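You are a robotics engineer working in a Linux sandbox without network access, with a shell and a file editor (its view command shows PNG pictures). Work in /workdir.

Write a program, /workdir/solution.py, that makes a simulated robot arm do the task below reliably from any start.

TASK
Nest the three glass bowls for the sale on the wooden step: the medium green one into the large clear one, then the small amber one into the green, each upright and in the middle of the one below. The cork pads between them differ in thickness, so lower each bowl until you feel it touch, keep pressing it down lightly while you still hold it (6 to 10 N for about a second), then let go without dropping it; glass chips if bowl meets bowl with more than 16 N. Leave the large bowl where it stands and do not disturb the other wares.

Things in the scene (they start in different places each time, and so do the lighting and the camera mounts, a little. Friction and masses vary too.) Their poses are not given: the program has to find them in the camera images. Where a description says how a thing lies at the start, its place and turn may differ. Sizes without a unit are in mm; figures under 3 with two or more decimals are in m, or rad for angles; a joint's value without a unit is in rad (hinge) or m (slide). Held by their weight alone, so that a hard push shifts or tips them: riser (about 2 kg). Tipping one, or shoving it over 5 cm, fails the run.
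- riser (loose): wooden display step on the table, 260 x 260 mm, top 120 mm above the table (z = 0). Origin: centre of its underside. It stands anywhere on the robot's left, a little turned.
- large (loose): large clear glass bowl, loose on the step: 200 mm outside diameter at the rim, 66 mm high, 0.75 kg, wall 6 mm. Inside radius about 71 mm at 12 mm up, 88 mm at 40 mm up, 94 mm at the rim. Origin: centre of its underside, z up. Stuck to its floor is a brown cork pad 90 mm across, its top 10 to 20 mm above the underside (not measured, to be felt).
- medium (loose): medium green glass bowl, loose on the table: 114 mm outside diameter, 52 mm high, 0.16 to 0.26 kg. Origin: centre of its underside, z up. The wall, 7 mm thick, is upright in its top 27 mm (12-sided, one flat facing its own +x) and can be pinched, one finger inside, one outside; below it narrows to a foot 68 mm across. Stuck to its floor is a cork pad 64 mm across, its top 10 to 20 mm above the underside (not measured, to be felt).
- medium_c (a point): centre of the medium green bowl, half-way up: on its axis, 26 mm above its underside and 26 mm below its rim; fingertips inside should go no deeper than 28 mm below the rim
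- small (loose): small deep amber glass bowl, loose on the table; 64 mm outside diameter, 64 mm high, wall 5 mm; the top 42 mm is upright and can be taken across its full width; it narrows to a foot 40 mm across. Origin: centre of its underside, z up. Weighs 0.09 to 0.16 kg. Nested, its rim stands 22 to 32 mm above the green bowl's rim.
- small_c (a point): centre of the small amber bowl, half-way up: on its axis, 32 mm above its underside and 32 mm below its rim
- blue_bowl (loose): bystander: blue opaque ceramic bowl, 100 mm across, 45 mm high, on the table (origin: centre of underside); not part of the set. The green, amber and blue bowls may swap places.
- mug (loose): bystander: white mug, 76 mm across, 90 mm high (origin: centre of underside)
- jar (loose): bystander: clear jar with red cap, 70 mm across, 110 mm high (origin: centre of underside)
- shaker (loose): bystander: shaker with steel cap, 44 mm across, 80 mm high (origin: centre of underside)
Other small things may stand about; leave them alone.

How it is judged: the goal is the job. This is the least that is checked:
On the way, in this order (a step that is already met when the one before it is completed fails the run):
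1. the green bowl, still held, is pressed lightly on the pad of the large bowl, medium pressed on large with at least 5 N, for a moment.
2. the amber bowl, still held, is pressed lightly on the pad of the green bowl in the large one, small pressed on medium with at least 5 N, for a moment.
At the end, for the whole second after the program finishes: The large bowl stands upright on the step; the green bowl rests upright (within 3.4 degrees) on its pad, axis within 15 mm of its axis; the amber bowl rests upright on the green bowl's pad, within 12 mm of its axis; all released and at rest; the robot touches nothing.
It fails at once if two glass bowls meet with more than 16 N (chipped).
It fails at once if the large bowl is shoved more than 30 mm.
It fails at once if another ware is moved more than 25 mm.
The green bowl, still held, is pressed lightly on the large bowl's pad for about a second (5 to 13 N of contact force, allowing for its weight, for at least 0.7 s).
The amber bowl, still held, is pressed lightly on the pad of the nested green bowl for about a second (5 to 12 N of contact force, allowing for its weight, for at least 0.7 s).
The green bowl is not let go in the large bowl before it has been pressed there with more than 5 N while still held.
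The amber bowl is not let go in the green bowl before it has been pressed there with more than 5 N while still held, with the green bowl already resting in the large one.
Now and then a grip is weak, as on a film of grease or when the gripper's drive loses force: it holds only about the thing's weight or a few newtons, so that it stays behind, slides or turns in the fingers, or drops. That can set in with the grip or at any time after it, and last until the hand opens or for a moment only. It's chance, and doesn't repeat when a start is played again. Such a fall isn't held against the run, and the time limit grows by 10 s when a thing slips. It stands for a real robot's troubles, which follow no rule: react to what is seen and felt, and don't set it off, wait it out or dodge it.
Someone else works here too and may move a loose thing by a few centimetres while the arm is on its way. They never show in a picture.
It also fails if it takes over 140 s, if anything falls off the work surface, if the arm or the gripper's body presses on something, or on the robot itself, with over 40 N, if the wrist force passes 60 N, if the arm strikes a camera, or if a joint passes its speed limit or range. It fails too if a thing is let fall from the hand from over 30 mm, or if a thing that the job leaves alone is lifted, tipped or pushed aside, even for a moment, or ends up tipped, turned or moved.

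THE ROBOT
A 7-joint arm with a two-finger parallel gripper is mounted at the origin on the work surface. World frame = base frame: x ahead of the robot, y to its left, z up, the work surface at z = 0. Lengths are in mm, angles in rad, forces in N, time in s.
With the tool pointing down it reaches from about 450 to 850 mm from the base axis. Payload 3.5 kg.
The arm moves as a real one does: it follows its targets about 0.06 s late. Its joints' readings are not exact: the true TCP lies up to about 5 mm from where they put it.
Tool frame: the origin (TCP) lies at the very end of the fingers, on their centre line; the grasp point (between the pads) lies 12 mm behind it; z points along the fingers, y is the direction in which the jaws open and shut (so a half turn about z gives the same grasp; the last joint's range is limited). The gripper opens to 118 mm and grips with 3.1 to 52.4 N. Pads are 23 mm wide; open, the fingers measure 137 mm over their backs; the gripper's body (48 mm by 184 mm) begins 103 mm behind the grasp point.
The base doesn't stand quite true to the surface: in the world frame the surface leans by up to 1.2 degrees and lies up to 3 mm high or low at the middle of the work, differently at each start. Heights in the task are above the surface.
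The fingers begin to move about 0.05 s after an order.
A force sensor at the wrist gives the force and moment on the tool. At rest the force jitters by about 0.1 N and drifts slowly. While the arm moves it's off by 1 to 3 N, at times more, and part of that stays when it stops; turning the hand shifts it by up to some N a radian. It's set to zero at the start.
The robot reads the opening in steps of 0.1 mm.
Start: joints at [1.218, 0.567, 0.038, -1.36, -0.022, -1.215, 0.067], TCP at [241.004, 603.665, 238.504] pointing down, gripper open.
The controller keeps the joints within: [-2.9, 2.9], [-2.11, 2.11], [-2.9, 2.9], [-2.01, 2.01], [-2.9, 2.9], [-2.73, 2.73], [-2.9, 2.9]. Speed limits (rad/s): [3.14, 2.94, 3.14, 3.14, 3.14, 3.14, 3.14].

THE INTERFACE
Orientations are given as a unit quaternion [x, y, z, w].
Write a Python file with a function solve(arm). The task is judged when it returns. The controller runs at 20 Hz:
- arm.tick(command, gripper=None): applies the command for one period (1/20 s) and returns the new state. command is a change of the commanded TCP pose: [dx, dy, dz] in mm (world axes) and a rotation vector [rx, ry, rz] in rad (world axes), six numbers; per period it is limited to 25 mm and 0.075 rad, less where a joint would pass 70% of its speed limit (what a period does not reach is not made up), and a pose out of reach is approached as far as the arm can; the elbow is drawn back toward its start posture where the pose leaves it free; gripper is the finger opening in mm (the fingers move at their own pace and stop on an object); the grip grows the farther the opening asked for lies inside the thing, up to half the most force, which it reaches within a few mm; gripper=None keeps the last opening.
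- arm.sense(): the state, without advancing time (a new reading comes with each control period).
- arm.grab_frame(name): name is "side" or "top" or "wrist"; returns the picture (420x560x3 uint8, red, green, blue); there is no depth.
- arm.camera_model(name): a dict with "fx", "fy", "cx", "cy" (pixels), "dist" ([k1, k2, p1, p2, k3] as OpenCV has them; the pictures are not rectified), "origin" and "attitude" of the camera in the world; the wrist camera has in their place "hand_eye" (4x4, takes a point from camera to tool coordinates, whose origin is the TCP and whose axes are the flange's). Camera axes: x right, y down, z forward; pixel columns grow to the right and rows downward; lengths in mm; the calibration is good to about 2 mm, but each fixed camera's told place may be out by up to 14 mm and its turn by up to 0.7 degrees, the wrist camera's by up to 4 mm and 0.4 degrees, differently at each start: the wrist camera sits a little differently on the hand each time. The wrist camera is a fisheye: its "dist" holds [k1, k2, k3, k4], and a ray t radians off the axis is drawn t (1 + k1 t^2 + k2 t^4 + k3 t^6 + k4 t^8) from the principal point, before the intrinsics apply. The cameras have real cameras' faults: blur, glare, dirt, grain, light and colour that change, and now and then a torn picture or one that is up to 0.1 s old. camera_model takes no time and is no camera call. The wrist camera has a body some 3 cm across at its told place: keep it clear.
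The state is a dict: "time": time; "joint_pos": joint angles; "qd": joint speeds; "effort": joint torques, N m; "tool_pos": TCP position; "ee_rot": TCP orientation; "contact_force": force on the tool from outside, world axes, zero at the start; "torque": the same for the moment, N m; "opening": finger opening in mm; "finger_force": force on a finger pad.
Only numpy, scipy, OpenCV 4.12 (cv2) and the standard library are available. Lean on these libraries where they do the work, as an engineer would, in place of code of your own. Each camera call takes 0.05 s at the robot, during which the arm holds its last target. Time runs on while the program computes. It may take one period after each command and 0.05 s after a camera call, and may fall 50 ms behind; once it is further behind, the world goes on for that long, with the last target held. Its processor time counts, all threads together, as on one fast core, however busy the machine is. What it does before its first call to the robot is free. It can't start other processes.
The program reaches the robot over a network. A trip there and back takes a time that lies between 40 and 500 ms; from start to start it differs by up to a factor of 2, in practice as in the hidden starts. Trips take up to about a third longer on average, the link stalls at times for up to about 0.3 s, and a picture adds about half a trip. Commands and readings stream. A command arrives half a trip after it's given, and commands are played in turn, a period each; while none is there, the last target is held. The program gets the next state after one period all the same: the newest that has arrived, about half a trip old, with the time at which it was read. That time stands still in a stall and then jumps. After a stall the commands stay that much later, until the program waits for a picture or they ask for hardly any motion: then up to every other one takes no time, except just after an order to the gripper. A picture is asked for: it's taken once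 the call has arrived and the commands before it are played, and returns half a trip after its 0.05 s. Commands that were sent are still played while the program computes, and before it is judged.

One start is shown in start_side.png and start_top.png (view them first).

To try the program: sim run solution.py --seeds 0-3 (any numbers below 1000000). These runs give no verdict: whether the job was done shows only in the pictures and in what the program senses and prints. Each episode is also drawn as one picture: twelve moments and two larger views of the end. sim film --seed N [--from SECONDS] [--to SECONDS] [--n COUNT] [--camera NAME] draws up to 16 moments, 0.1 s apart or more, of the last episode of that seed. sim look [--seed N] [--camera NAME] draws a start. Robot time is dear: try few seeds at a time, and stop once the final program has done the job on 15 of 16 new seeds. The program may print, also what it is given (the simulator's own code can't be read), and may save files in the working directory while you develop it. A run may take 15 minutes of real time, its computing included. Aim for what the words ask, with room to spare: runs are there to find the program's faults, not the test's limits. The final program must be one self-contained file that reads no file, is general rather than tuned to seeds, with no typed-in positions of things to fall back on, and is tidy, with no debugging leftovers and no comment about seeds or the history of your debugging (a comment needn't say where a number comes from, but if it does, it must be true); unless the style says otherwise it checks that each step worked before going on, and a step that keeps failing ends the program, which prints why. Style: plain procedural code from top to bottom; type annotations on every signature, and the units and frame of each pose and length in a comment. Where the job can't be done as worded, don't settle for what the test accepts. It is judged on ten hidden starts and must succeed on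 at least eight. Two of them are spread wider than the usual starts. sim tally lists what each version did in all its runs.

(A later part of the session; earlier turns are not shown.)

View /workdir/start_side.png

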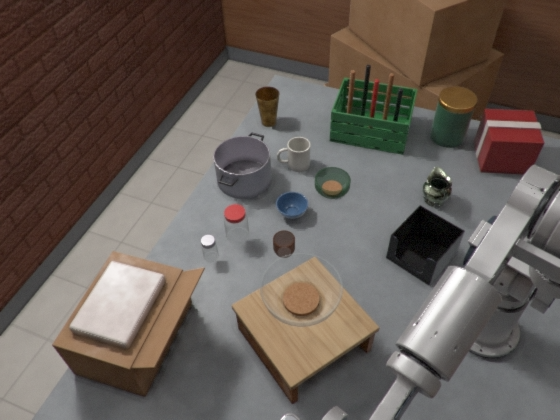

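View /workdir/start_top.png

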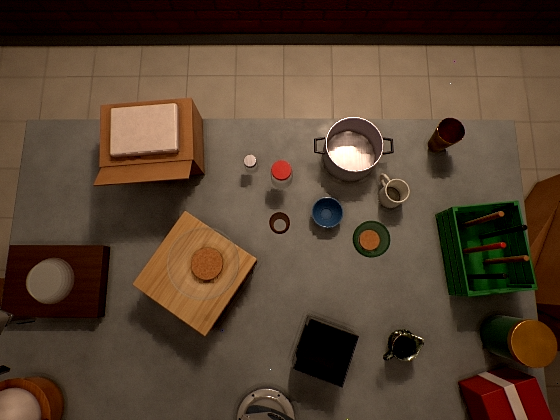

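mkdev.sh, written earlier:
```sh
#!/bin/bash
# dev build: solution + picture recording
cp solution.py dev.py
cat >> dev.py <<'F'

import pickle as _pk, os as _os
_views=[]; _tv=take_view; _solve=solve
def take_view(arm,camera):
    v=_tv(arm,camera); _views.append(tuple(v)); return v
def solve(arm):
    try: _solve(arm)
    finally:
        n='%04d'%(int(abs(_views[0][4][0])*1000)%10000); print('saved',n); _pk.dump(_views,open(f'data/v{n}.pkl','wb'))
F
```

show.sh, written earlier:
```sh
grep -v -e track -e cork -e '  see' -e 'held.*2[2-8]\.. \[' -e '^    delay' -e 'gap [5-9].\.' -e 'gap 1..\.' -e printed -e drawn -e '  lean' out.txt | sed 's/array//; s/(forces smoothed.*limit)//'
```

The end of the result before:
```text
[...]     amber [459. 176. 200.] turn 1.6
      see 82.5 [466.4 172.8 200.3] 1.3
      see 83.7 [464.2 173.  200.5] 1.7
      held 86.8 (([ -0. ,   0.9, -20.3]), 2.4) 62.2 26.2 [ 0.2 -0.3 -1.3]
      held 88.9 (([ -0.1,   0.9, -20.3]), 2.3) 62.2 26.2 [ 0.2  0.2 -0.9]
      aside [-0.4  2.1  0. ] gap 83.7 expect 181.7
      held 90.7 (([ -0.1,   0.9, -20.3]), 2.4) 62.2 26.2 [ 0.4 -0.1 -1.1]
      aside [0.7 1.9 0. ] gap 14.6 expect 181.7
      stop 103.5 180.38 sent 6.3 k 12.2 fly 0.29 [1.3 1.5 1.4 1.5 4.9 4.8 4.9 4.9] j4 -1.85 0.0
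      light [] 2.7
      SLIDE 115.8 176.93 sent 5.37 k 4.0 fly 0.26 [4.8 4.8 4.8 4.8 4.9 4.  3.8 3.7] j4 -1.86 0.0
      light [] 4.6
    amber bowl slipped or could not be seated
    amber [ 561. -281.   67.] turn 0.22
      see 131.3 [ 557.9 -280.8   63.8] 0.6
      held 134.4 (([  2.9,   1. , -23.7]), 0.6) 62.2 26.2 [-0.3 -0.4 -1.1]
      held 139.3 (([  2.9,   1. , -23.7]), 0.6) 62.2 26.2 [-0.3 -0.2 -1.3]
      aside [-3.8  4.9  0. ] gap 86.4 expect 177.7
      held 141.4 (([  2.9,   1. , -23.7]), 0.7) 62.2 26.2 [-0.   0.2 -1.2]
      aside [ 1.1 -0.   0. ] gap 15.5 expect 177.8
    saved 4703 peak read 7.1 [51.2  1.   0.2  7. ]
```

```bash
cd /workdir && ls && wc solution.py && sed -n 1,420p solution.py
```

```bash
cd /workdir && sed -n 420,900p solution.py
```

```bash
cd /workdir && cat mkdev.sh show.sh; sim tally | tail -60
```

```text
d1.py
d2.py
data
dev.py
exp.py
mkdev.sh
old1.py
out.txt
pics
plot.py
probe.py
show.sh
solution.py
start_side.png
start_top.png
t1.py
t2.py
t3.py
t4.py
t5.py
v0.py
  887  6246 46762 solution.py
"""Nest the green bowl in the large one and the amber bowl in the green one.

The top camera finds things roughly. The wrist camera measures each bowl, on the table and again in
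the hand, and the cork pad it goes on. The last millimetres and the press are done by feel.

Lengths are in mm, angles in rad, forces in N and times in s. "World" is the robot's base frame,
"tool" the TCP frame. The hand always points down; its "turn" is the heading of the tool's x axis
(the camera's side) less the TCP's bearing from the base, which is close to the last joint's angle.
"""
from typing import Any, NamedTuple

import cv2
import numpy as np
from scipy.optimize import least_squares
from scipy.spatial.transform import Rotation


class Bowl(NamedTuple):
    """A bowl that is to be nested, and the way it is held."""
    name: str
    rings: tuple[tuple[float, float], ...]  # its outside as (radius, depth below the rim), mm
    tint: float                # +1 if redder than what lies behind it, -1 if greener
    height: float              # mm
    weight: float              # N, middle of the stated range
    aim: float                 # N of contact force aimed at, for a push of about 8 N besides its weight
    blind_travel: float        # mm that may be under way when its first touch is read; a pinch yields more
    most_yield: float          # mm it may give way in the fingers while it settles flat on the pad
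    grip_offset: float         # mm, from the bowl's axis to the TCP along tool y
    open_width: float          # mm, finger opening on the way down to it
    shut_width: float          # mm, opening asked for to hold it
    release_width: float       # mm, opening that lets it go
    held_width: tuple[float, float]  # mm, range of the opening while it is held


class View(NamedTuple):
    """A picture and the pose it was taken from."""
    image: np.ndarray
    matrix: np.ndarray
    dist: np.ndarray
    rotation: np.ndarray       # camera axes in the world
    origin: np.ndarray         # mm, world
    state: dict | None         # the robot's state for a wrist picture, None for a fixed camera


class Pose(NamedTuple):
    """Where a round thing is."""
    top: np.ndarray            # mm, world: centre of its rim or top face
    axis: np.ndarray           # unit vector, world: its own upward direction


class Seat(NamedTuple):
    """The bowl that the next one goes into."""
    bowl: Bowl | None          # None for the large one
    rim: np.ndarray            # mm, world: centre of its rim
    pad_z: float               # mm, world: top of its cork pad


class Scene(NamedTuple):
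    """What is learnt before the first bowl is touched."""
    overview: View             # from the top camera
    large: Seat
    park: dict                 # the robot's start state, out of the top camera's way
    delay: float               # s, from a command to the reading that shows it


class TaskFailed(Exception):
    """A step kept failing; the message says which."""


GREEN = Bowl("green", rings=((57, 0), (57, 27), (34, 52)), tint=-1, height=52, weight=2.1, aim=10.0,
             blind_travel=0.42, most_yield=5.0, grip_offset=53.5,
             open_width=32, shut_width=0, release_width=22, held_width=(5, 14))
AMBER = Bowl("amber", rings=((32, 0), (32, 42), (20, 64)), tint=+1, height=64, weight=1.2, aim=8.4,
             blind_travel=0.3, most_yield=3.0, grip_offset=0,
             open_width=88, shut_width=50, release_width=76, held_width=(59, 69))

LARGE_RIM_RADIUS = 97.0   # mm, to the middle of the wall
LARGE_HEIGHT = 66.0       # mm
STEP_TOP = 120.0          # mm above the table
PAD_RANGE = (10.0, 20.0)  # mm, a pad's top above its bowl's underside

UP = np.array([0.0, 0.0, 1.0])
PERIOD = 0.05             # s, one control period
LINK_DELAY = 0.7          # s, a safe wait from a command to the reading that shows it
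TRAVEL_Z = 265.0          # mm, world: TCP height at which a held bowl clears the nest and the wares
OPEN_WIDE = 118.0         # mm, finger opening that leaves the wrist camera's view free
NEST_TURN = np.pi / 2     # rad, the hand's turn over the nest
GRIP_DEPTH = 20.0         # mm, fingertips below the rim
MAX_LEAN = 0.13           # rad, of a bowl as the wrist camera measures it
FEEL_GAP = 4.0            # mm above the pad's estimated top, where feeling begins
FEEL_RANGE = 24.0         # mm commanded, after which feeling is given up
PRESS_RANGE = (6.0, 10.0)  # N: at least the first on the pad, at most the second besides the bowl's weight
HOLD_TIME = 0.8           # s read in range; the press goes on until the order to let go arrives
FORCE_RATE = 6.0          # N/s at which a press builds up
DITHER = 2.8              # mm, well inside the play that the joints' friction leaves the commands
ELBOW_NEAR_LIMIT = 1.79   # rad, of the fourth joint
ATTEMPTS = 6

NORMALS = np.array([[np.cos(a), np.sin(a)] for a in np.radians(np.arange(0, 360, 4))])  # world xy
WIDE_SPANS = (10.0, 6.0, 4.0, 2.5)  # mm searched on each side of an outline, fit after fit
NARROW_SPANS = (3.5, 2.5, 2.5)


# ---------------------------------------------------------------------------------------- motion

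def heading(angle: float) -> np.ndarray:
    """Level unit vector (world) at an angle (rad) from the x axis."""
    return np.array([np.cos(angle), np.sin(angle), 0.0])


def bearing(point: np.ndarray) -> float:
    """Direction (rad) of a point (mm, world) from the base."""
    return float(np.arctan2(point[1], point[0]))


def at_height(point: np.ndarray, z: float) -> np.ndarray:
    """The point (mm, world) straight above or below another, at height z (mm)."""
    return np.array([point[0], point[1], z])


def wrap(angle: float) -> float:
    """The same angle (rad) between -pi and pi."""
    return (angle + np.pi) % (2 * np.pi) - np.pi


def hand_rotation(state: dict) -> Rotation:
    """The tool's axes in the world."""
    return Rotation.from_quat(state["ee_rot"])


def hand_yaw(state: dict) -> float:
    """Heading (rad, world) of the tool's x axis."""
    return bearing(hand_rotation(state).apply([1, 0, 0]))


def wait(arm: Any, seconds: float, gripper: float | None = None) -> dict:
    """Hold still until the readings have advanced by the given time (s); gripper in mm."""
    state = arm.tick(np.zeros(6), gripper)
    end = state["time"] + seconds - PERIOD
    while state["time"] < end:
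        state = arm.tick(np.zeros(6))
    return state


def in_fingers(state: dict, bowl: Bowl) -> bool:
    """Whether the fingers are shut on something as wide as the bowl."""
    return bowl.held_width[0] < state["opening"] < bowl.held_width[1]


def gripped(state: dict, bowl: Bowl) -> bool:
    """Whether the bowl is between the fingers with a firm squeeze."""
    return in_fingers(state, bowl) and state["finger_force"] > 12.0


def move(arm: Any, points: list[np.ndarray], yaw: float | None = None, speed: float = 430.0,
         gripper: float | None = None, held: Bowl | None = None, settle: float = 0.3) -> bool:
    """Take the TCP from rest through the points (mm, world), then hold still for settle (s).

    The legs curve round the base, which keeps them within reach. The hand ends at the yaw (rad,
    world; None keeps it), turning on the longest level leg. speed (mm/s) is the peak speed.
    Stops early and returns False if the hand meets something or loses a held bowl. The default
    settle suits a picture next, which waits for the commands; another move needs LINK_DELAY.
    """
    state = arm.sense()
    position, rotation, force = state["tool_pos"], hand_rotation(state), state["contact_force"]
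    stops = np.array([position, *points])
    lengths = np.linalg.norm(np.diff(stops, axis=0), axis=1)
    turning_leg = np.argmax(np.linalg.norm(np.diff(stops[:, :2], axis=0), axis=1))
    first_turn = wrap(hand_yaw(state) - bearing(position))
    last_turn = wrap((hand_yaw(state) if yaw is None else yaw) - bearing(stops[-1]))
    # Each stop as radius (mm), bearing (rad), height (mm) and the hand's turn (rad).
    polar = np.array([[np.hypot(*p[:2]), bearing(p), p[2], last_turn if i > turning_leg else first_turn]
                      for i, p in enumerate(stops)])
    for start, end, length in zip(polar, polar[1:], lengths):
        swing = abs(end[1] - start[1]) + abs(end[3] - start[3])
        duration = max(1.5 * length / speed, np.sqrt(length / 150.0), 1.5 * swing / 1.3, 0.2)
        for share in np.linspace(0, 1, int(duration / PERIOD) + 2)[1:]:
            radius, angle, z, turn = start + (end - start) * share ** 2 * (3 - 2 * share)
            next_position = radius * heading(angle) + z * UP
            next_rotation = Rotation.from_euler("xz", [np.pi, angle + turn])
            twist = (next_rotation * rotation.inv()).as_rotvec()
            state = arm.tick(np.r_[next_position - position, twist], gripper)
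            position, rotation, gripper = next_position, next_rotation, None
            pushed = np.dot(state["contact_force"] - force, stops[-1] - stops[0]) < -10.0 * lengths.sum()
            if pushed or (held is not None and not in_fingers(state, held)):
                wait(arm, LINK_DELAY)
                return False
    wait(arm, settle)
    return True


def travel(arm: Any, point: np.ndarray, yaw: float, gripper: float | None = None,
           held: Bowl | None = None) -> bool:
    """Go to a point (mm, world) and a yaw (rad, world), passing above everything on the table."""
    state = arm.sense()
    here = state["tool_pos"]
    nearby = np.linalg.norm((point - here)[:2]) < 30 and abs(wrap(yaw - hand_yaw(state))) < 0.2
    level = max(point[2], here[2]) if nearby else TRAVEL_Z
    corners = [at_height(end, level) for end in (here, point) if end[2] < level - 5]
    return move(arm, [*corners, point], yaw, 430.0 if held is None else 350.0, gripper, held)


# -------------------------------------------------------------------------------------- pictures

def take_view(arm: Any, camera: str) -> View:
    """Take a picture with the arm at rest."""
    image, model = arm.grab_frame(camera), arm.camera_model(camera)
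    matrix = np.array([[model["fx"], 0, model["cx"]], [0, model["fy"], model["cy"]], [0, 0, 1]])
    dist = np.array(model["dist"], float)
    if camera != "wrist":
        rotation = Rotation.from_quat(model["attitude"]).as_matrix()
        return View(image, matrix, dist, rotation, np.array(model["origin"]), None)
    state = arm.sense()
    hand, hand_eye = hand_rotation(state).as_matrix(), np.array(model["hand_eye"])
    return View(cv2.medianBlur(image, 3), matrix, dist, hand @ hand_eye[:3, :3],
                state["tool_pos"] + hand @ hand_eye[:3, 3], state)


def plan_picture(view: View, centre: np.ndarray, reach: float, pitch: float) -> np.ndarray:
    """Log colours on the level plane through centre (mm, world), out to reach (mm) from it.

    Columns run along world x and rows along world y, pitch (mm) apart.
    """
    half = int(reach / pitch)
    corner = centre - [half * pitch, half * pitch, 0] - view.origin
    pixel_to_ray = view.rotation.T @ np.column_stack([[pitch, 0, 0], [0, pitch, 0], corner])
    lens = cv2 if view.state is None else cv2.fisheye
    maps = lens.initUndistortRectifyMap(view.matrix, view.dist, np.linalg.inv(pixel_to_ray), np.eye(3),
                                        (2 * half + 1, 2 * half + 1), cv2.CV_32FC1)
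    colours = np.log(view.image.astype(np.float32) + 20)
    return cv2.remap(colours, *maps, cv2.INTER_LINEAR, borderMode=cv2.BORDER_REPLICATE)


def plan_grid(reach: float, pitch: float) -> tuple[np.ndarray, np.ndarray]:
    """World x and y (mm, from the centre) of every pixel of a plan picture."""
    steps = np.arange(-int(reach / pitch), int(reach / pitch) + 1) * pitch
    return tuple(np.meshgrid(steps, steps))


def redness(plan: np.ndarray) -> np.ndarray:
    """Red against green, which shadows hardly change."""
    return plan[..., 0] - plan[..., 1]


def stain(plan: np.ndarray, bowl: Bowl) -> np.ndarray:
    """High where the bowl's tint darkens the picture."""
    return bowl.tint * redness(plan) - 0.3 * plan.mean(axis=2)


def ring_means(channel: np.ndarray, inner: float, outer: float, pitch: float) -> np.ndarray:
    """For each pixel, the channel's means in the eight sectors of a ring (radii in mm) round it."""
    x, y = plan_grid(outer, pitch)
    ring = (np.hypot(x, y) >= inner) & (np.hypot(x, y) <= outer)
    sector = np.floor(np.arctan2(y, x) / (np.pi / 4)) % 8
    kernels = [(ring & (sector == i)).astype(np.float32) for i in range(8)]
    return np.array([cv2.filter2D(channel, -1, kernel / kernel.sum()) for kernel in kernels])


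def all_round(sectors: np.ndarray) -> np.ndarray:
    """The contrast that all sectors but one reach."""
    return np.sort(sectors, axis=0)[1]


def peaks(score: np.ndarray, centre: np.ndarray, pitch: float, count: int) -> list[np.ndarray]:
    """The best separate points (mm, world) of a score on a plan picture round centre (mm, world)."""
    rows, columns = np.nonzero(score == cv2.dilate(score, np.ones((15, 15), np.uint8)))
    best = np.argsort(-score[rows, columns])[:count]
    half = score.shape[0] // 2
    return [centre + pitch * np.array([columns[i] - half, rows[i] - half, 0]) for i in best]


# ---------------------------------------------------------------------------- top camera: roughly

def within_reach(score: np.ndarray, centre: np.ndarray, reach: float, pitch: float) -> np.ndarray:
    """A plan picture's score, lowered wherever the arm can't work; the other arguments as for that picture."""
    x, y = plan_grid(reach, pitch)
    radius = np.hypot(x + centre[0], y + centre[1])
    return score - 10 * ((radius < 330) | (radius > 860))


def spot_step(view: View) -> list[np.ndarray]:
    """The likeliest centres (mm, world) of the step's top: squares of light wood on the robot's left."""
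    centre, reach, pitch = np.array([450.0, 400.0, STEP_TOP]), 520.0, 6.0
    colours = np.exp(plan_picture(view, centre, reach, pitch))
    warm, light = colours[..., 0] - colours[..., 2], colours.mean(axis=2)
    warm -= np.median(warm)
    wood = np.clip(warm / (0.4 * np.percentile(warm, 95)), 0, 1) * np.minimum(light / np.median(light), 1) ** 2
    x, y = plan_grid(180, pitch)
    scores = []
    for angle in np.radians(np.arange(0, 90, 5)):
        out = np.maximum(abs(x * np.cos(angle) + y * np.sin(angle)), abs(y * np.cos(angle) - x * np.sin(angle)))
        square, border = out < 128, (out > 134) & (out < 160)
        scores.append(cv2.filter2D(wood, -1, square / square.sum() - 0.5 * border / border.sum()))
    return peaks(within_reach(np.max(scores, axis=0), centre, reach, pitch), centre, pitch, 3)


def spot_bowl(view: View, bowl: Bowl) -> list[np.ndarray]:
    """The likeliest places (mm, world; rim centres) of a bowl on the table, within reach."""
    centre, reach, pitch = np.array([500.0, -100.0, 0.65 * bowl.height]), 600.0, 3.0
    plan = plan_picture(view, centre, reach, pitch)
    red, light = redness(plan), plan.mean(axis=2)
    if bowl is GREEN:  # a green ring round a cork centre
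        wall = ring_means(red, 39, 53, pitch)
        score = np.minimum(all_round(ring_means(red, 61, 72, pitch) - wall),
                           all_round(cv2.blur(red, (13, 13)) - wall) / 2)
    else:              # a dark, reddish ring with the table showing through its floor
        wall_red, wall_light = ring_means(red, 21, 31, pitch), ring_means(light, 21, 31, pitch)
        score = np.min([all_round(wall_red - ring_means(red, 37, 46, pitch)),
                        all_round(ring_means(light, 37, 46, pitch) - wall_light) / 2,
                        cv2.blur(light, (7, 7)) - wall_light.mean(axis=0),
                        2 * (wall_red.mean(axis=0) - cv2.blur(red, (7, 7))) + 0.03], axis=0)
    points = peaks(within_reach(score, centre, reach, pitch), centre, pitch, 2)
    return [at_height(point, bowl.height) for point in points]


def grip_point(bowl: Bowl, rim: np.ndarray, yaw: float) -> np.ndarray:
    """TCP (mm, world) for gripping a bowl with its rim centre at rim (mm, world), at a yaw (rad)."""
    return rim + bowl.grip_offset * heading(yaw - np.pi / 2) - GRIP_DEPTH * UP


def choose_yaw(view: View, bowl: Bowl, rim: np.ndarray, nest: np.ndarray) -> float:
    """The yaw (rad, world) at which the hand has most room round a bowl.

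    rim is the bowl's rim centre and nest a point on the large bowl's axis (mm, world).
    """
    apart = np.linalg.norm((rim - nest)[:2])
    yaws = bearing(rim) + np.linspace(-2.2, 2.3, 46)
    if apart < 100:  # it lies in the large bowl: keep the fingers away from that bowl's wall
        return min(yaws, key=lambda yaw: np.linalg.norm((grip_point(bowl, rim, yaw) - nest)[:2]) + 3 * abs(
            yaw - bearing(rim) - NEST_TURN) + abs(np.dot(rim - nest, heading(yaw - np.pi / 2))))
    reach, pitch = 240.0, 4.0
    plan = cv2.GaussianBlur(plan_picture(view, rim, reach, pitch), (0, 0), 0.8)
    plan -= np.median(plan, axis=(0, 1))
    light = plan.mean(axis=2)
    colour = np.linalg.norm(plan - light[..., None], axis=2)
    edges = np.hypot(*np.gradient(light))
    clutter = np.clip(np.maximum.reduce([colour / 0.12, edges / 0.08, light / 0.6]) - 0.3, 0, 1)
    x, y = plan_grid(reach, pitch)
    clutter[np.hypot(x, y) < bowl.rings[0][0] + 12] = 0
    costs = []
    for yaw in yaws:
        tcp = grip_point(bowl, rim, yaw)
        dx, dy = x + rim[0] - tcp[0], y + rim[1] - tcp[1]
        along, across = dx * np.cos(yaw) + dy * np.sin(yaw), dx * np.sin(yaw) - dy * np.cos(yaw)
        finger_gap = np.hypot(np.maximum(abs(along) - 12, 0), np.maximum(abs(across) - bowl.open_width / 2 - 12, 0))
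        near_fingers = np.exp(-(finger_gap / 35) ** 2)
        under_hand = ((abs(along) < 45) & (abs(across) < 115)) | (np.hypot(along - 80, across) < 40)
        jaw = heading(yaw - np.pi / 2)
        to_nest = at_height(nest - tcp, 0)
        body_gap = np.linalg.norm(to_nest - np.clip(to_nest @ jaw, -92, 92) * jaw) - 124
        radius = np.hypot(*tcp[:2])
        costs.append(4 * np.average(clutter, weights=near_fingers) + 0.5 * clutter[under_hand].mean()
                     + max(45 - body_gap, 0) / 20 + max(480 - radius, radius - 780, 0) / 80
                     + 0.03 * abs(yaw - bearing(rim) - NEST_TURN))
    return yaws[np.argmin(costs)]


# -------------------------------------------------------------------------- wrist camera: exactly

def behind_hand(view: View, points: np.ndarray) -> np.ndarray:
    """Which points (mm, world) are in line with a finger or the gripper's body in a wrist view."""
    to_tool = hand_rotation(view.state).inv()
    camera = to_tool.apply(view.origin - view.state["tool_pos"])
    rays = to_tool.apply(points - view.origin)
    levels = np.linspace(-125, 3, 33)[:, None]  # mm, tool z
    x, y = (abs(camera[i] + rays[:, i] / rays[:, 2] * (levels - camera[2])) for i in (0, 1))
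    y -= view.state["opening"] / 2
    fingers = (x < 15) & (y > -3) & (y < 13 - 0.08 * levels)
    body = (x < 28) & (levels < -105)
    return (fingers | body).any(axis=0)


def lean(pose: Pose) -> float:
    """Angle (rad) between a thing's axis and the vertical."""
    return float(np.arccos(min(pose.axis[2], 1.0)))


def outline(view: View, bowl: Bowl, pose: Pose, z: float) -> np.ndarray:
    """The outermost points (mm, world xy) along the NORMALS of a bowl's image on the level plane at z (mm)."""
    circles = [np.column_stack([radius * NORMALS, np.full(len(NORMALS), -depth)]) for radius, depth in bowl.rings]
    rays = Rotation.from_rotvec(np.cross(UP, pose.axis)).apply(np.vstack(circles)) + pose.top - view.origin
    flat = view.origin[:2] + rays[:, :2] * (z - view.origin[2]) / rays[:, 2:]
    return flat[np.argmax(flat @ NORMALS.T, axis=0)]


def fit_bowl(view: View, bowl: Bowl, guess: Pose, spans: tuple[float, ...]) -> tuple[Pose, float]:
    """Fit a bowl's outline to the nearby edges, once for each span (mm) searched on both sides of it.

    Returns the pose and the share of the visible outline that lies on an edge.
    """
    pitch, z = 0.5, guess.top[2]
    picture = cv2.GaussianBlur(stain(plan_picture(view, guess.top, bowl.rings[0][0] + 45, pitch), bowl), (0, 0), 1.2)

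    def find_edges(pose: Pose, span: float) -> tuple[np.ndarray, np.ndarray, np.ndarray]:
        """For each normal: the edge's distance (mm) from the outline, if it is visible, and if it is clear."""
        points, offsets = outline(view, bowl, pose, z), np.arange(-span, span + 0.1, 0.25)
        pixels = (points[:, None] + offsets[:, None] * NORMALS[:, None] - guess.top[:2]) / pitch + len(picture) // 2
        profiles = cv2.remap(picture, pixels.astype(np.float32), None, cv2.INTER_LINEAR)
        falls = cv2.GaussianBlur(-np.gradient(profiles, 0.25, axis=1), (5, 1), 0)
        visible = ~behind_hand(view, np.column_stack([points, np.full(len(points), z)]))
        return offsets[falls.argmax(axis=1)], visible, visible & (falls.max(axis=1) > 0.012)

    def as_pose(values: np.ndarray) -> Pose:
        """The pose for a rim centre (mm, world) followed by the axis's world x and y."""
        axis = np.r_[values[3:], 1.0]
        return Pose(values[:3], axis / np.linalg.norm(axis))

    def reached(pose: Pose) -> np.ndarray:
        """How far (mm) the outline reaches along each normal."""
        return (outline(view, bowl, pose, z) * NORMALS).sum(axis=1)

    pose = guess
    for span in spans:
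        distances, _, clear = find_edges(pose, span)
        if clear.sum() < 20:
            return pose, 0.0
        edges, start = reached(pose) + distances, np.r_[pose.top, pose.axis[:2] / pose.axis[2]]
        lean_cost = 100.0 if span > 8 else 2.0  # it may lean only once it is roughly in place
        fit = least_squares(lambda step: np.r_[(reached(as_pose(start + step)) - edges)[clear], lean_cost * step[3:]],
                            np.zeros(5), loss="soft_l1" if span > 5 else "cauchy", f_scale=span / 6,
```

```text
                            np.zeros(5), loss="soft_l1" if span > 5 else "cauchy", f_scale=span / 6,
                            x_scale=[1, 1, 3, 0.02, 0.02], max_nfev=20, ftol=1e-4)
        pose = as_pose(start + fit.x)
    distances, visible, clear = find_edges(pose, 2.5)
    return pose, (clear & (abs(distances) < 0.9)).sum() / max(visible.sum(), 25)


def search_bowl(view: View, bowl: Bowl, around: np.ndarray, reach: float) -> Pose | None:
    """Find a bowl whose rim centre is within reach (mm) of around (mm, world), at about its height."""
    radius, pitch = bowl.rings[0][0], 2.0
    channel = stain(plan_picture(view, around, reach + radius + 15, pitch), bowl)
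    contrast = ring_means(channel, radius - 10, radius - 2, pitch) - ring_means(channel, radius + 4, radius + 12, pitch)
    score = np.sort(contrast, axis=0)[1:5].mean(axis=0)
    score[np.hypot(*plan_grid(reach + radius + 15, pitch)) > reach] -= 10
    best, best_merit = None, 0.0
    for guess in [*peaks(score, around, pitch, 3), around]:
        for spans in (WIDE_SPANS, NARROW_SPANS):
            pose, agreement = fit_bowl(view, bowl, Pose(guess, UP), spans)
            merit = agreement - lean(pose)  # of two poses that fit, the more upright is likelier
            if agreement > 0.65 and merit > best_merit and abs(pose.top[2] - around[2]) < 20:
                best, best_merit = pose, merit
            if best_merit > 0.9:
                return best
    return best


def search_large(view: View, around: np.ndarray, reach: float) -> Pose | None:
    """Find the large bowl, within reach (mm) of around (mm, world), by its thin bluish rim."""
    plan = plan_picture(view, around, reach + 115, 1.0)
    blue = cv2.GaussianBlur(plan[..., 2] - plan[..., 0], (0, 0), 1.5)
    lines = cv2.morphologyEx(blue, cv2.MORPH_TOPHAT, np.ones((11, 11), np.uint8))
    distance, matches = np.hypot(*plan_grid(115, 1.0)), []
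    for radius in LARGE_RIM_RADIUS + np.arange(-7, 7.1, 1.0):
        on, beside = np.exp(-((distance - radius) / 2) ** 2), np.exp(-((abs(distance - radius) - 7) / 2) ** 2)
        kernel = (on / on.sum() - beside / beside.sum()).astype(np.float32)
        _, score, _, place = cv2.minMaxLoc(cv2.matchTemplate(np.minimum(lines, 0.05), kernel, cv2.TM_CCORR))
        matches.append((score, place[0] + 115, place[1] + 115, radius))
    score, column, row, radius = max(matches)
    if score < 0.01:
        return None
    # Refine: a circle through the crest of the line, found along each normal.
    radii = radius + np.arange(-4, 4.05, 0.1)
    maps = [np.float32(column + radii * NORMALS[:, :1]), np.float32(row + radii * NORMALS[:, 1:])]
    profiles = cv2.remap(cv2.GaussianBlur(lines, (0, 0), 1.0), *maps, cv2.INTER_CUBIC)
    crests = np.column_stack([m[np.arange(len(m)), profiles.argmax(axis=1)] for m in maps])
    crests = crests[profiles.max(axis=1) > 0.015]
    circle = least_squares(lambda c: np.linalg.norm(crests - c[:2], axis=1) - c[2], [column, row, radius],
                           loss="cauchy", f_scale=0.4).x
    seen = around + np.r_[circle[:2] - plan.shape[0] // 2, 0]
    return Pose(view.origin + (seen - view.origin) * LARGE_RIM_RADIUS / circle[2], UP)


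def search(view: View, bowl: Bowl | None, around: np.ndarray, reach: float) -> Pose | None:
    """Find a bowl (None for the large one) within reach (mm) of a rim centre (mm, world)."""
    return search_large(view, around, reach) if bowl is None else search_bowl(view, bowl, around, reach)


def look_for(arm: Any, bowl: Bowl | None, around: np.ndarray, reach: float) -> Pose | None:
    """Search a new wrist picture, and a second if the first one fails; arguments as for search."""
    return (search(take_view(arm, "wrist"), bowl, around, reach)
            or search(take_view(arm, "wrist"), bowl, around, reach))


def underside_z(bowl: Bowl, pose: Pose) -> float:
    """Height (mm, world) of a bowl's lowest point."""
    return pose.top[2] - max(depth * pose.axis[2] + radius * np.sin(lean(pose)) for radius, depth in bowl.rings)


def cork_height(first: View, second: View, centre: np.ndarray, radius: float) -> float | None:
    """Height (mm, world) of a pad's top, from the parallax of its grain between two wrist views.

    centre (mm, world) is about the middle of the pad's top; radius is in mm.
    """
    pitch, margin = 0.5, 12.0
    grains = []
    for view, reach in ((first, 0.62 * radius), (second, 0.62 * radius + margin)):
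        light = plan_picture(view, centre, reach, pitch).mean(axis=2)
        grains.append(cv2.GaussianBlur(light, (0, 0), 1.2) - cv2.GaussianBlur(light, (0, 0), 5))
    match = cv2.matchTemplate(grains[1], grains[0], cv2.TM_CCOEFF_NORMED)
    match = cv2.resize(match, None, fx=5, fy=5, interpolation=cv2.INTER_CUBIC)
    _, likeness, _, place = cv2.minMaxLoc(match)
    shift = np.r_[(np.array(place) - match.shape[0] // 2) * pitch / 5, 0]
    rays = np.column_stack([centre - first.origin, second.origin - centre - shift])
    shares = np.linalg.lstsq(rays, second.origin - first.origin, rcond=None)[0]
    miss = np.linalg.norm(rays @ shares - second.origin + first.origin)
    print("  cork", round(likeness, 2), round(miss, 2))  # DEV
    if likeness < 0.4 or miss > 1.0:
        return None
    return float(first.origin[2] + shares[0] * rays[2, 0])


def look_down_on(arm: Any, point: np.ndarray) -> None:
    """Put the open hand high over a point (mm, world), where the wrist camera sees all round it."""
    yaw = bearing(point) + NEST_TURN
    station = at_height(point, TRAVEL_Z) - 15 * heading(yaw)
    if np.linalg.norm(station - arm.sense()["tool_pos"]) > 12:
        travel(arm, station, yaw, OPEN_WIDE)


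def measure_seat(arm: Any, bowl: Bowl | None, places: list[np.ndarray], reach: float) -> Seat:
    """Measure a bowl (None for the large one) whose rim centre is within reach (mm) of one of the places (mm, world).

    The pad's height is only estimated here, to shorten the way that has to be felt.
    """
    for around in np.repeat(places, 3, axis=0):
        look_down_on(arm, around)
        first = take_view(arm, "wrist")
        pose = search(first, bowl, around, reach)
        if pose is not None:
            break
    else:
        raise TaskFailed(f"the {'large' if bowl is None else bowl.name} bowl is not seen on the step")
    # The second view is 80 mm from the first, on the side that keeps the bowl in the picture.
    ahead, here = heading(hand_yaw(first.state)), first.state["tool_pos"]
    move(arm, [here + (80 if (pose.top - here) @ ahead > 40 else -80) * ahead])
    second = take_view(arm, "wrist")
    again = search(second, bowl, pose.top, 20)
    height, pad_radius = (LARGE_HEIGHT, 45.0) if bowl is None else (bowl.height, 32.0)
    thinnest, thickest = pose.top[2] - height + np.array(PAD_RANGE)
    pad_z = None
    if again is not None:
        # The rim is the same in both views, which takes the arm's own error out of the baseline.
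        ray = again.top - second.origin
        second = second._replace(origin=pose.top - ray * (pose.top[2] - second.origin[2]) / ray[2])
        pad_z = cork_height(first, second, at_height(pose.top, (thinnest + thickest) / 2), pad_radius)
    print("seat", pose.top.round(1), round(lean(pose), 3), "thinnest", thinnest.round(1), "stereo", pad_z)  # DEV
    if pad_z is None or not thinnest - 3 < pad_z < thickest + 8:
        pad_z = thickest + 3  # too high only costs time
    return Seat(bowl, pose.top, max(pad_z, thinnest))


def moved_with_hand(pose: Pose, then: dict, now: dict) -> Pose:
    """Where a thing fixed in the hand is in one state, given its pose in an earlier one."""
    turn = hand_rotation(now) * hand_rotation(then).inv()
    return Pose(now["tool_pos"] + turn.apply(pose.top - then["tool_pos"]), turn.apply(pose.axis))


def held_pose(view: View, bowl: Bowl, expected: Pose | None = None) -> Pose | None:
    """The pose of the bowl in the fingers, or None if it isn't seen there.

    The expected pose stands as long as the picture bears it out.
    """
    if not in_fingers(view.state, bowl):
        return None
    if expected is not None:
        for spans in ((), NARROW_SPANS):
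            pose, agreement = fit_bowl(view, bowl, expected, spans)
            print("   track", spans, round(agreement, 2))  # DEV
            if agreement > 0.75:
                return pose
    rim = view.state["tool_pos"] - grip_point(bowl, np.zeros(3), hand_yaw(view.state))
    return search_bowl(view, bowl, rim, 25)


def sound_grip(view: View, bowl: Bowl, pose: Pose | None, least_depth: float) -> bool:
    """Whether the bowl is squeezed, upright, and has its rim least_depth (mm) above the fingertips."""
    print("  held", round(view.state["time"], 1), pose and (hand_rotation(view.state).inv().apply(pose.top - view.state["tool_pos"]).round(1), float(np.degrees(lean(pose)).round(1))), round(view.state["opening"], 1), round(view.state["finger_force"], 1), view.state["contact_force"].round(1))  # DEV
    return (pose is not None and gripped(view.state, bowl) and lean(pose) < MAX_LEAN
            and pose.top[2] - view.state["tool_pos"][2] > least_depth)


# ------------------------------------------------------------------------------------------ touch

def resting_force(arm: Any, seconds: float) -> float:
    """The upward force on the hand (N) while it holds still for the given time (s)."""
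    return float(np.median([arm.tick(np.zeros(6))["contact_force"][2] for _ in range(round(seconds / PERIOD))]))


def ramp_down(arm: Any, bowl: Bowl, hanging: float, aim: float, delay: float) -> bool:
    """Lower the held bowl slowly, in one unbroken motion, until it meets the pad with about aim (N).

    It stops when the force read, plus what the commands of the last delay (s) will add, is enough.
    At this speed the joints would stick and then jump by several newtons, so the command is dithered:
    the joints then follow in small steps. With the elbow near its limit the dither would shake the
    arm, and is left out. hanging is the upward force (N) with the bowl in the air.
    False if the bowl is lost, slides in the fingers or meets nothing.
    """
    dither = DITHER if abs(arm.sense()["joint_pos"][3]) < ELBOW_NEAR_LIMIT else 0.0
    state = arm.tick([0, 0, dither / 2, 0, 0, 0])
    shows_at, sent = [state["time"] + delay], [0.0]  # s and mm: when each depth commanded will be read
    touches, reached = [], False                     # (depth played in mm, force in N) since the touch
    while in_fingers(state, bowl) and sent[-1] < FEEL_RANGE:
        played, force = np.interp(state["time"], shows_at, sent), state["contact_force"][2] - hanging
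        touches = [*touches, (played, force)] if force > 1.3 else []
        speed = min(bowl.blind_travel / delay, 1.2)  # mm/s
        if touches:
            recent = np.array([touch for touch in touches if touch[0] > played - 0.4])
            stiffness = np.clip(np.polyfit(*recent.T, 1)[0], 4, 16) if np.ptp(recent[:, 0]) > 0.15 else 13.0  # N/mm
            reached = force > 2.5 and force + stiffness * (sent[-1] - played) > aim
            if reached or played - touches[0][0] > bowl.most_yield:
                print("  stop" if reached else "  SLIDE", round(state["time"], 1), state["tool_pos"][2].round(2), "sent", round(sent[-1], 2), "k", round(stiffness, 1), "fly", round(sent[-1] - played, 2), np.round([t[1] for t in touches[-8:]], 1), "j4", state["joint_pos"][3].round(2), dither)  # DEV
                break
            speed = min(speed, FORCE_RATE / max(stiffness, 8))
        arm.tick([0, 0, -speed * PERIOD - dither, 0, 0, 0])
        state = arm.tick([0, 0, -speed * PERIOD + dither, 0, 0, 0])
        shows_at.append(shows_at[-1] + 2 * PERIOD)
        sent.append(sent[-1] + 2 * speed * PERIOD)
    arm.tick([0, 0, 0.4 - dither / 2, 0, 0, 0])  # leave the command where the arm is, so it doesn't creep
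    return reached


def hold_press(arm: Any, bowl: Bowl, hanging: float, delay: float) -> tuple[bool, float]:
    """Hold still and watch the force on the pad; hanging (N) and delay (s) as for ramp_down.

    Returns whether it stayed in range for HOLD_TIME, and the force (N). Returns at once if it is too hard.
    """
    began, good = arm.sense()["time"], []  # good: (time in s, force in N) since it came into range
    while True:
        state = arm.tick(np.zeros(6))
        force = state["contact_force"][2] - hanging
        if force > PRESS_RANGE[1] + bowl.weight or not in_fingers(state, bowl):
            print("  hard", np.round([g[1] for g in good], 1), round(force, 1))  # DEV
            return False, force
        if force > PRESS_RANGE[0]:
            good.append((state["time"], force))
            if state["time"] - good[0][0] >= HOLD_TIME:
                print("  good", np.round([g[1] for g in good[::2]], 1))  # DEV
                return True, float(np.mean(good, axis=0)[1])
        elif state["time"] - began > delay + 0.3:
            print("  light", np.round([g[1] for g in good], 1), round(force, 1))  # DEV
            return False, force
        else:
            good = []


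def press(arm: Any, bowl: Bowl, start: np.ndarray, delay: float) -> bool:
    """Feel for the pad with the held bowl and press it there lightly for about a second.

    Feeling begins with the TCP at start (mm, world); delay (s) is the link's. The force can't be
    trimmed once the joints have stopped, so a press that misses is lifted off and made again.
    """
    aim, in_the_air = bowl.aim, resting_force(arm, 0.15)
    for _ in range(5):
        if not move(arm, [start], speed=20.0, held=bowl, settle=delay + 0.1):
            return False
        hanging, clearance = resting_force(arm, 0.25), 3.0
        if hanging < in_the_air + 2.0:  # not touching yet, as it should be
            reached = ramp_down(arm, bowl, hanging, aim, delay)
            pressed, force = hold_press(arm, bowl, hanging, delay)
            if pressed:
                print(f"{bowl.name} bowl pressed on the pad with {force:.1f} N, its weight included")
                return True
            if not reached and force < PRESS_RANGE[0]:
                return False
            aim, clearance = aim + (0.4 if force < aim else -0.8), 1.5
        start = arm.sense()["tool_pos"] + clearance * UP
        for rise in (5.0, 4.0):  # mm; the joints' friction takes up the first few
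            arm.tick([0, 0, rise, 0, 0, 0])
        wait(arm, delay + 0.4)
    return False


def let_go(arm: Any, bowl: Bowl) -> None:
    """Open the fingers a little and draw them up out of the bowl."""
    state = wait(arm, LINK_DELAY, bowl.release_width)
    for _ in range(10):
        if state["opening"] > bowl.release_width - 2:
            move(arm, [state["tool_pos"] + 45 * UP], speed=150.0, settle=LINK_DELAY)
            return
        state = wait(arm, 0.2)
    raise TaskFailed("the fingers do not open")


def set_down(arm: Any, bowl: Bowl, floor_z: float) -> None:
    """Stand a badly held bowl on the floor (mm, world z) a little below it, and let go."""
    view = take_view(arm, "wrist")
    pose, here = held_pose(view, bowl), view.state["tool_pos"]
    lowest = floor_z + bowl.height - GRIP_DEPTH - 3
    if pose is not None:
        gap = max(underside_z(bowl, pose) - floor_z, 0)
        lowest = here[2] - gap - 2
        if gap > 4:
            move(arm, [here - (gap - 4) * UP], speed=60.0, settle=LINK_DELAY)
    state = arm.sense()
    touching = state["contact_force"][2] + 2.0
    while in_fingers(state, bowl) and state["tool_pos"][2] > lowest and state["contact_force"][2] < touching:
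        state = arm.tick([0, 0, -2.5 * PERIOD, 0, 0, 0])
    let_go(arm, bowl)


# ---------------------------------------------------------------------------------------- the job

def line_up(arm: Any, bowl: Bowl, rim: np.ndarray, yaw: float) -> np.ndarray | None:
    """Bring the open fingers just over a bowl thought to be at rim (mm, world), following it if moved.

    Returns its rim centre (mm, world) as last seen, or None if it is not there. yaw is in rad, world.
    """
    high = grip_point(bowl, rim, yaw) + (GRIP_DEPTH + 80) * UP
    if np.linalg.norm((high - arm.sense()["tool_pos"])[:2]) < 30:
        high[2] -= 66  # the hand has just been there
    travel(arm, high, yaw, bowl.open_width)
    for _ in range(5):
        pose = look_for(arm, bowl, rim, 80)
        if pose is None:
            return None
        rim, here = pose.top, arm.sense()["tool_pos"]
        above = grip_point(bowl, rim, yaw) + (GRIP_DEPTH + 14) * UP
        aside = np.linalg.norm((above - here)[:2])
        print("  see", round(arm.sense()["time"], 1), rim.round(1), np.degrees(lean(pose)).round(1))  # DEV
        if aside < 4 and abs(above[2] - here[2]) < 8:
            return rim
        move(arm, [at_height(above, here[2]), above] if aside > 30 else [above], yaw)
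    return None


def pick_up(arm: Any, bowl: Bowl, rim: np.ndarray, grip: np.ndarray, yaw: float) -> Pose | None:
    """Grip the bowl at rim with the TCP at grip (both mm, world) and yaw (rad), and lift it a little.

    Returns the bowl's pose in the hand if it came along properly; otherwise leaves it standing.
    """
    if not move(arm, [grip - 1.2 * UP], yaw, speed=80.0, settle=0.25):
        move(arm, [grip + 50 * UP], settle=LINK_DELAY)
        return None
    arm.tick([0, 0, 2.0, 0, 0, 0])  # the arm still lags its command and would creep on down with the bowl
    state = wait(arm, LINK_DELAY, bowl.shut_width)
    for _ in range(6):
        if not gripped(state, bowl):
            state = wait(arm, 0.15)
    if not gripped(state, bowl):
        let_go(arm, bowl)
        return None
    move(arm, [grip + 15 * UP], speed=60.0)
    for _ in range(2):
        view = take_view(arm, "wrist")
        pose = held_pose(view, bowl)
        if sound_grip(view, bowl, pose, rim[2] - grip[2] - 5):
            return pose
    set_down(arm, bowl, rim[2] - bowl.height)
    return None


def place(arm: Any, bowl: Bowl, picked: Pose, seat: Seat, delay: float) -> bool:
    """Carry the held bowl, now at the pose picked, over the seat, centre it, lower it and press it down."""
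    state, turn = arm.sense(), NEST_TURN
    if bowl.grip_offset == 0:
        # Any turn will do. Turning against the base's swing leaves the elbow in its usual posture;
        # otherwise the controller would still be drawing it back during the press.
        swing = bearing(seat.rim) - bearing(state["tool_pos"])
        counter_turn = -2.0 * swing - 4.8 * state["joint_pos"][2]  # factors fitted to this arm's runs
        turn = np.clip(wrap(hand_yaw(state) - bearing(state["tool_pos"])) + counter_turn, -2.2, 2.3)
    yaw = bearing(seat.rim) + turn
    to_tcp = Rotation.from_euler("z", yaw - hand_yaw(state)).apply(state["tool_pos"] - picked.top)
    hang = state["tool_pos"][2] - picked.top[2] + bowl.height  # mm from the TCP down to the underside
    if not travel(arm, at_height(seat.rim + to_tcp, TRAVEL_Z), yaw, held=bowl):
        return False
    rim, misses = seat.rim, 0
    for _ in range(7):
        view = take_view(arm, "wrist")
        pose = held_pose(view, bowl, moved_with_hand(picked, state, view.state))
        below = search(view, seat.bowl, rim, 50)
        if not sound_grip(view, bowl, pose, 9.0) or below is None:
            misses += 1
            if misses == 2:
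                return False
            continue
        rim, here = below.top, view.state["tool_pos"]
        aside = at_height(rim - pose.top + bowl.height * pose.axis, 0)
        gap = min(underside_z(bowl, pose), here[2] - hang) - seat.pad_z  # it can only have slid down
        print("  aside", aside.round(1), "gap", gap.round(1), "expect", (here[2] - gap).round(1))  # DEV
        if gap < 22 and np.linalg.norm(aside) < 5:
            return press(arm, bowl, here + aside - (gap - FEEL_GAP) * UP, delay)
        path = [here + aside] if np.linalg.norm(aside) > 6 else []
        if not move(arm, [*path, here + aside - (gap - 16) * UP], speed=150.0, held=bowl):
            return False
    return False


def find_again(arm: Any, bowl: Bowl, seat: Seat, scene: Scene) -> np.ndarray:
    """Rim centre (mm, world) of a bowl that fell or was not where expected.

    Looks round below the hand first, then parks the arm and uses the top camera.
    """
    here = arm.sense()["tool_pos"]
    move(arm, [at_height(here, TRAVEL_Z + 40)])
    wait(arm, 0.6, OPEN_WIDE)
    view = take_view(arm, "wrist")
    step_z = scene.large.rim[2] - LARGE_HEIGHT
    for floor_z in (seat.pad_z, step_z - STEP_TOP, step_z):
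        pose = search_bowl(view, bowl, at_height(here, floor_z + bowl.height), 220)
        if pose is not None:
            return pose.top
    move(arm, [at_height(scene.park["tool_pos"], TRAVEL_Z + 40)], hand_yaw(scene.park))
    for rim in spot_bowl(take_view(arm, "top"), bowl):
        look_down_on(arm, rim)
        pose = look_for(arm, bowl, rim, 80)
        if pose is not None:
            return pose.top
    raise TaskFailed(f"the {bowl.name} bowl is not seen standing upright anywhere")


def is_nested(arm: Any, bowl: Bowl, seat: Seat) -> bool:
    """Whether the bowl just let go stands in the middle of the seat, where it has nothing to lean on."""
    wait(arm, 0.3, OPEN_WIDE)
    for _ in range(3):
        view = take_view(arm, "wrist")
        pose = search_bowl(view, bowl, at_height(seat.rim, seat.pad_z + bowl.height), 40)
        below = search(view, seat.bowl, seat.rim, 50)
        if pose is not None and below is not None:
            off = np.linalg.norm((pose.top - below.top)[:2])
            print(f"{bowl.name} bowl stands {off:.1f} mm from the middle")
            print("  lean", np.degrees(lean(pose)).round(1), "floor", (pose.top[2] - bowl.height).round(1))  # DEV
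            if off < 9:
                return True
    return False


def nest(arm: Any, bowl: Bowl, seat: Seat, scene: Scene) -> None:
    """Take a bowl from the table and press it into the seat, starting over after a mishap."""
    rim = spot_bowl(scene.overview, bowl)[0]
    yaw = choose_yaw(scene.overview, bowl, rim, scene.large.rim)
    home_rim, home_yaw = rim, yaw  # where it last stood on the table
    for _ in range(ATTEMPTS):
        print(bowl.name, rim.round(), "turn", round(yaw - bearing(rim), 2))  # DEV
        rim = line_up(arm, bowl, rim, yaw)
        if rim is None:
            print(f"{bowl.name} bowl is not where it was expected")
        else:
            grip = grip_point(bowl, rim, yaw)
            if rim[2] < STEP_TOP:
                home_rim, home_yaw = rim, yaw
            elif seat.bowl is not None:  # keep the fingertips above the green bowl's rim
                grip[2] = max(grip[2], min(seat.rim[2] + 6, rim[2] - 16))
            pose = pick_up(arm, bowl, rim, grip, yaw)
            if pose is None:
                print(f"{bowl.name} bowl was not gripped properly")
                continue
            if place(arm, bowl, pose, seat, scene.delay):
                let_go(arm, bowl)
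                if is_nested(arm, bowl, seat):
                    return
            else:
                print(f"{bowl.name} bowl slipped or could not be seated")
                # Unpressed, it may not be let go in the nest: a new grip is taken on the table.
                if in_fingers(wait(arm, LINK_DELAY), bowl) and travel(
                        arm, grip_point(bowl, home_rim, home_yaw) + 28 * UP, home_yaw, held=bowl):
                    set_down(arm, bowl, home_rim[2] - bowl.height)
                    rim, yaw = home_rim, home_yaw
                    continue
        rim = find_again(arm, bowl, seat, scene)
        yaw = choose_yaw(scene.overview, bowl, rim, scene.large.rim)
    raise TaskFailed(f"the {bowl.name} bowl is not nested after {ATTEMPTS} attempts")


def survey(arm: Any) -> Scene:
    """Look at the table from the start pose, time the link, and measure the large bowl."""
    views, times = [], []
    for _ in range(4):
        views.append(take_view(arm, "top"))
        times.append(arm.sense()["time"])
    # A picture takes one and a half trips and a period; a command shows after a trip and the arm's lag.
    delay = (np.median(np.diff(times)) - PERIOD) / 1.5 + 0.12
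    print("delay", delay, np.diff(times))  # DEV
    overview = views[0]._replace(image=np.median([view.image for view in views], axis=0))
    park = arm.sense()
    large = measure_seat(arm, None, [top + LARGE_HEIGHT * UP for top in spot_step(overview)], 110)
    return Scene(overview, large, park, delay)


def solve(arm: Any) -> None:
    """Nest the bowls, or print why that could not be done."""
    try:
        scene = survey(arm)
        nest(arm, GREEN, scene.large, scene)
        green = measure_seat(arm, GREEN, [at_height(scene.large.rim, scene.large.pad_z + GREEN.height)], 50)
        nest(arm, AMBER, green, scene)
        print("the bowls are nested")
    except TaskFailed as reason:
        print(f"stopped: {reason}")
```

```text
#!/bin/bash
# dev build: solution + picture recording
cp solution.py dev.py
cat >> dev.py <<'F'

import pickle as _pk, os as _os
_views=[]; _tv=take_view; _solve=solve
def take_view(arm,camera):
    v=_tv(arm,camera); _views.append(tuple(v)); return v
def solve(arm):
    log=[]
    class A:
        def __getattr__(self,n): return getattr(arm,n)
        def tick(self,c,g=None):
            s=arm.tick(c,g); log.append((s['time'],c[2],s['tool_pos'][2],*s['contact_force'],s['opening'],s['finger_force'],*s['tool_pos'][:2],*s['joint_pos'])); return s
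    try: _solve(A())
    finally:
        n='%04d'%(int(abs(_views[0][4][0])*1000)%10000); L=np.array(log); m=np.linalg.norm(L[:,3:6],axis=1); print('saved',n,'peak read',m.max().round(1),L[m.argmax(),[0,3,4,5]].round(1)); np.save(f'data/l{n}.npy',L); _pk.dump(_views,open(f'data/v{n}.pkl','wb'))
F
grep -v -e track -e cork -e '  see' -e 'held.*2[2-8]\.. \[' -e '^    delay' -e 'gap [5-9].\.' -e 'gap 1..\.' -e printed -e drawn -e '  lean' out.txt | sed 's/array//; s/(forces smoothed.*limit)//'
versions 1-4: 7 runs
version 5, exp.py: 1 runs, on seeds 11; peak wrist force 14 N, highest fall 0 mm, largest shift of a thing to be left alone 3 mm
version 6, dev.py: 3 runs, on seeds 11-13; peak wrist force 30 N, highest fall 0 mm, largest shift of a thing to be left alone 2 mm
version 7, exp.py: 1 runs, on seeds 13; peak wrist force 15 N, highest fall 0 mm, largest shift of a thing to be left alone 1 mm
version 8, exp.py: 1 runs, on seeds 13; peak wrist force 18 N, highest fall 0 mm, largest shift of a thing to be left alone 0 mm
version 9, dev.py: 4 runs, on seeds 12-15; peak wrist force 16 N, highest fall 0 mm, largest shift of a thing to be left alone 0 mm
version 10, dev.py: 1 runs, on seeds 13; peak wrist force 17 N, highest fall 0 mm, largest shift of a thing to be left alone 0 mm
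version 11, dev.py: 6 runs, on seeds 16-21; peak wrist force 22 N, highest fall 0 mm, largest shift of a thing to be left alone 1 mm
version 12, dev.py: 4 runs, on seeds 11,16,18,29; peak wrist force 12 N, highest fall 0 mm, largest shift of a thing to be left alone 0 mm
version 13, dev.py: 8 runs, on seeds 30-37; peak wrist force 16 N, highest fall 0 mm, largest shift of a thing to be left alone 0 mm
version 14, dev.py: 6 runs, on seeds 35,37-41; peak wrist force 14 N, highest fall 0 mm, largest shift of a thing to be left alone 0 mm
version 15, d1.py: 2 runs, on seeds 38-39; peak wrist force 9 N, highest fall 155 mm, largest shift of a thing to be left alone 0 mm
version 16, d2.py: 2 runs, on seeds 38,41; peak wrist force 8 N, highest fall 88 mm, largest shift of a thing to be left alone 3 mm
The program as it stands hasn't run.
```

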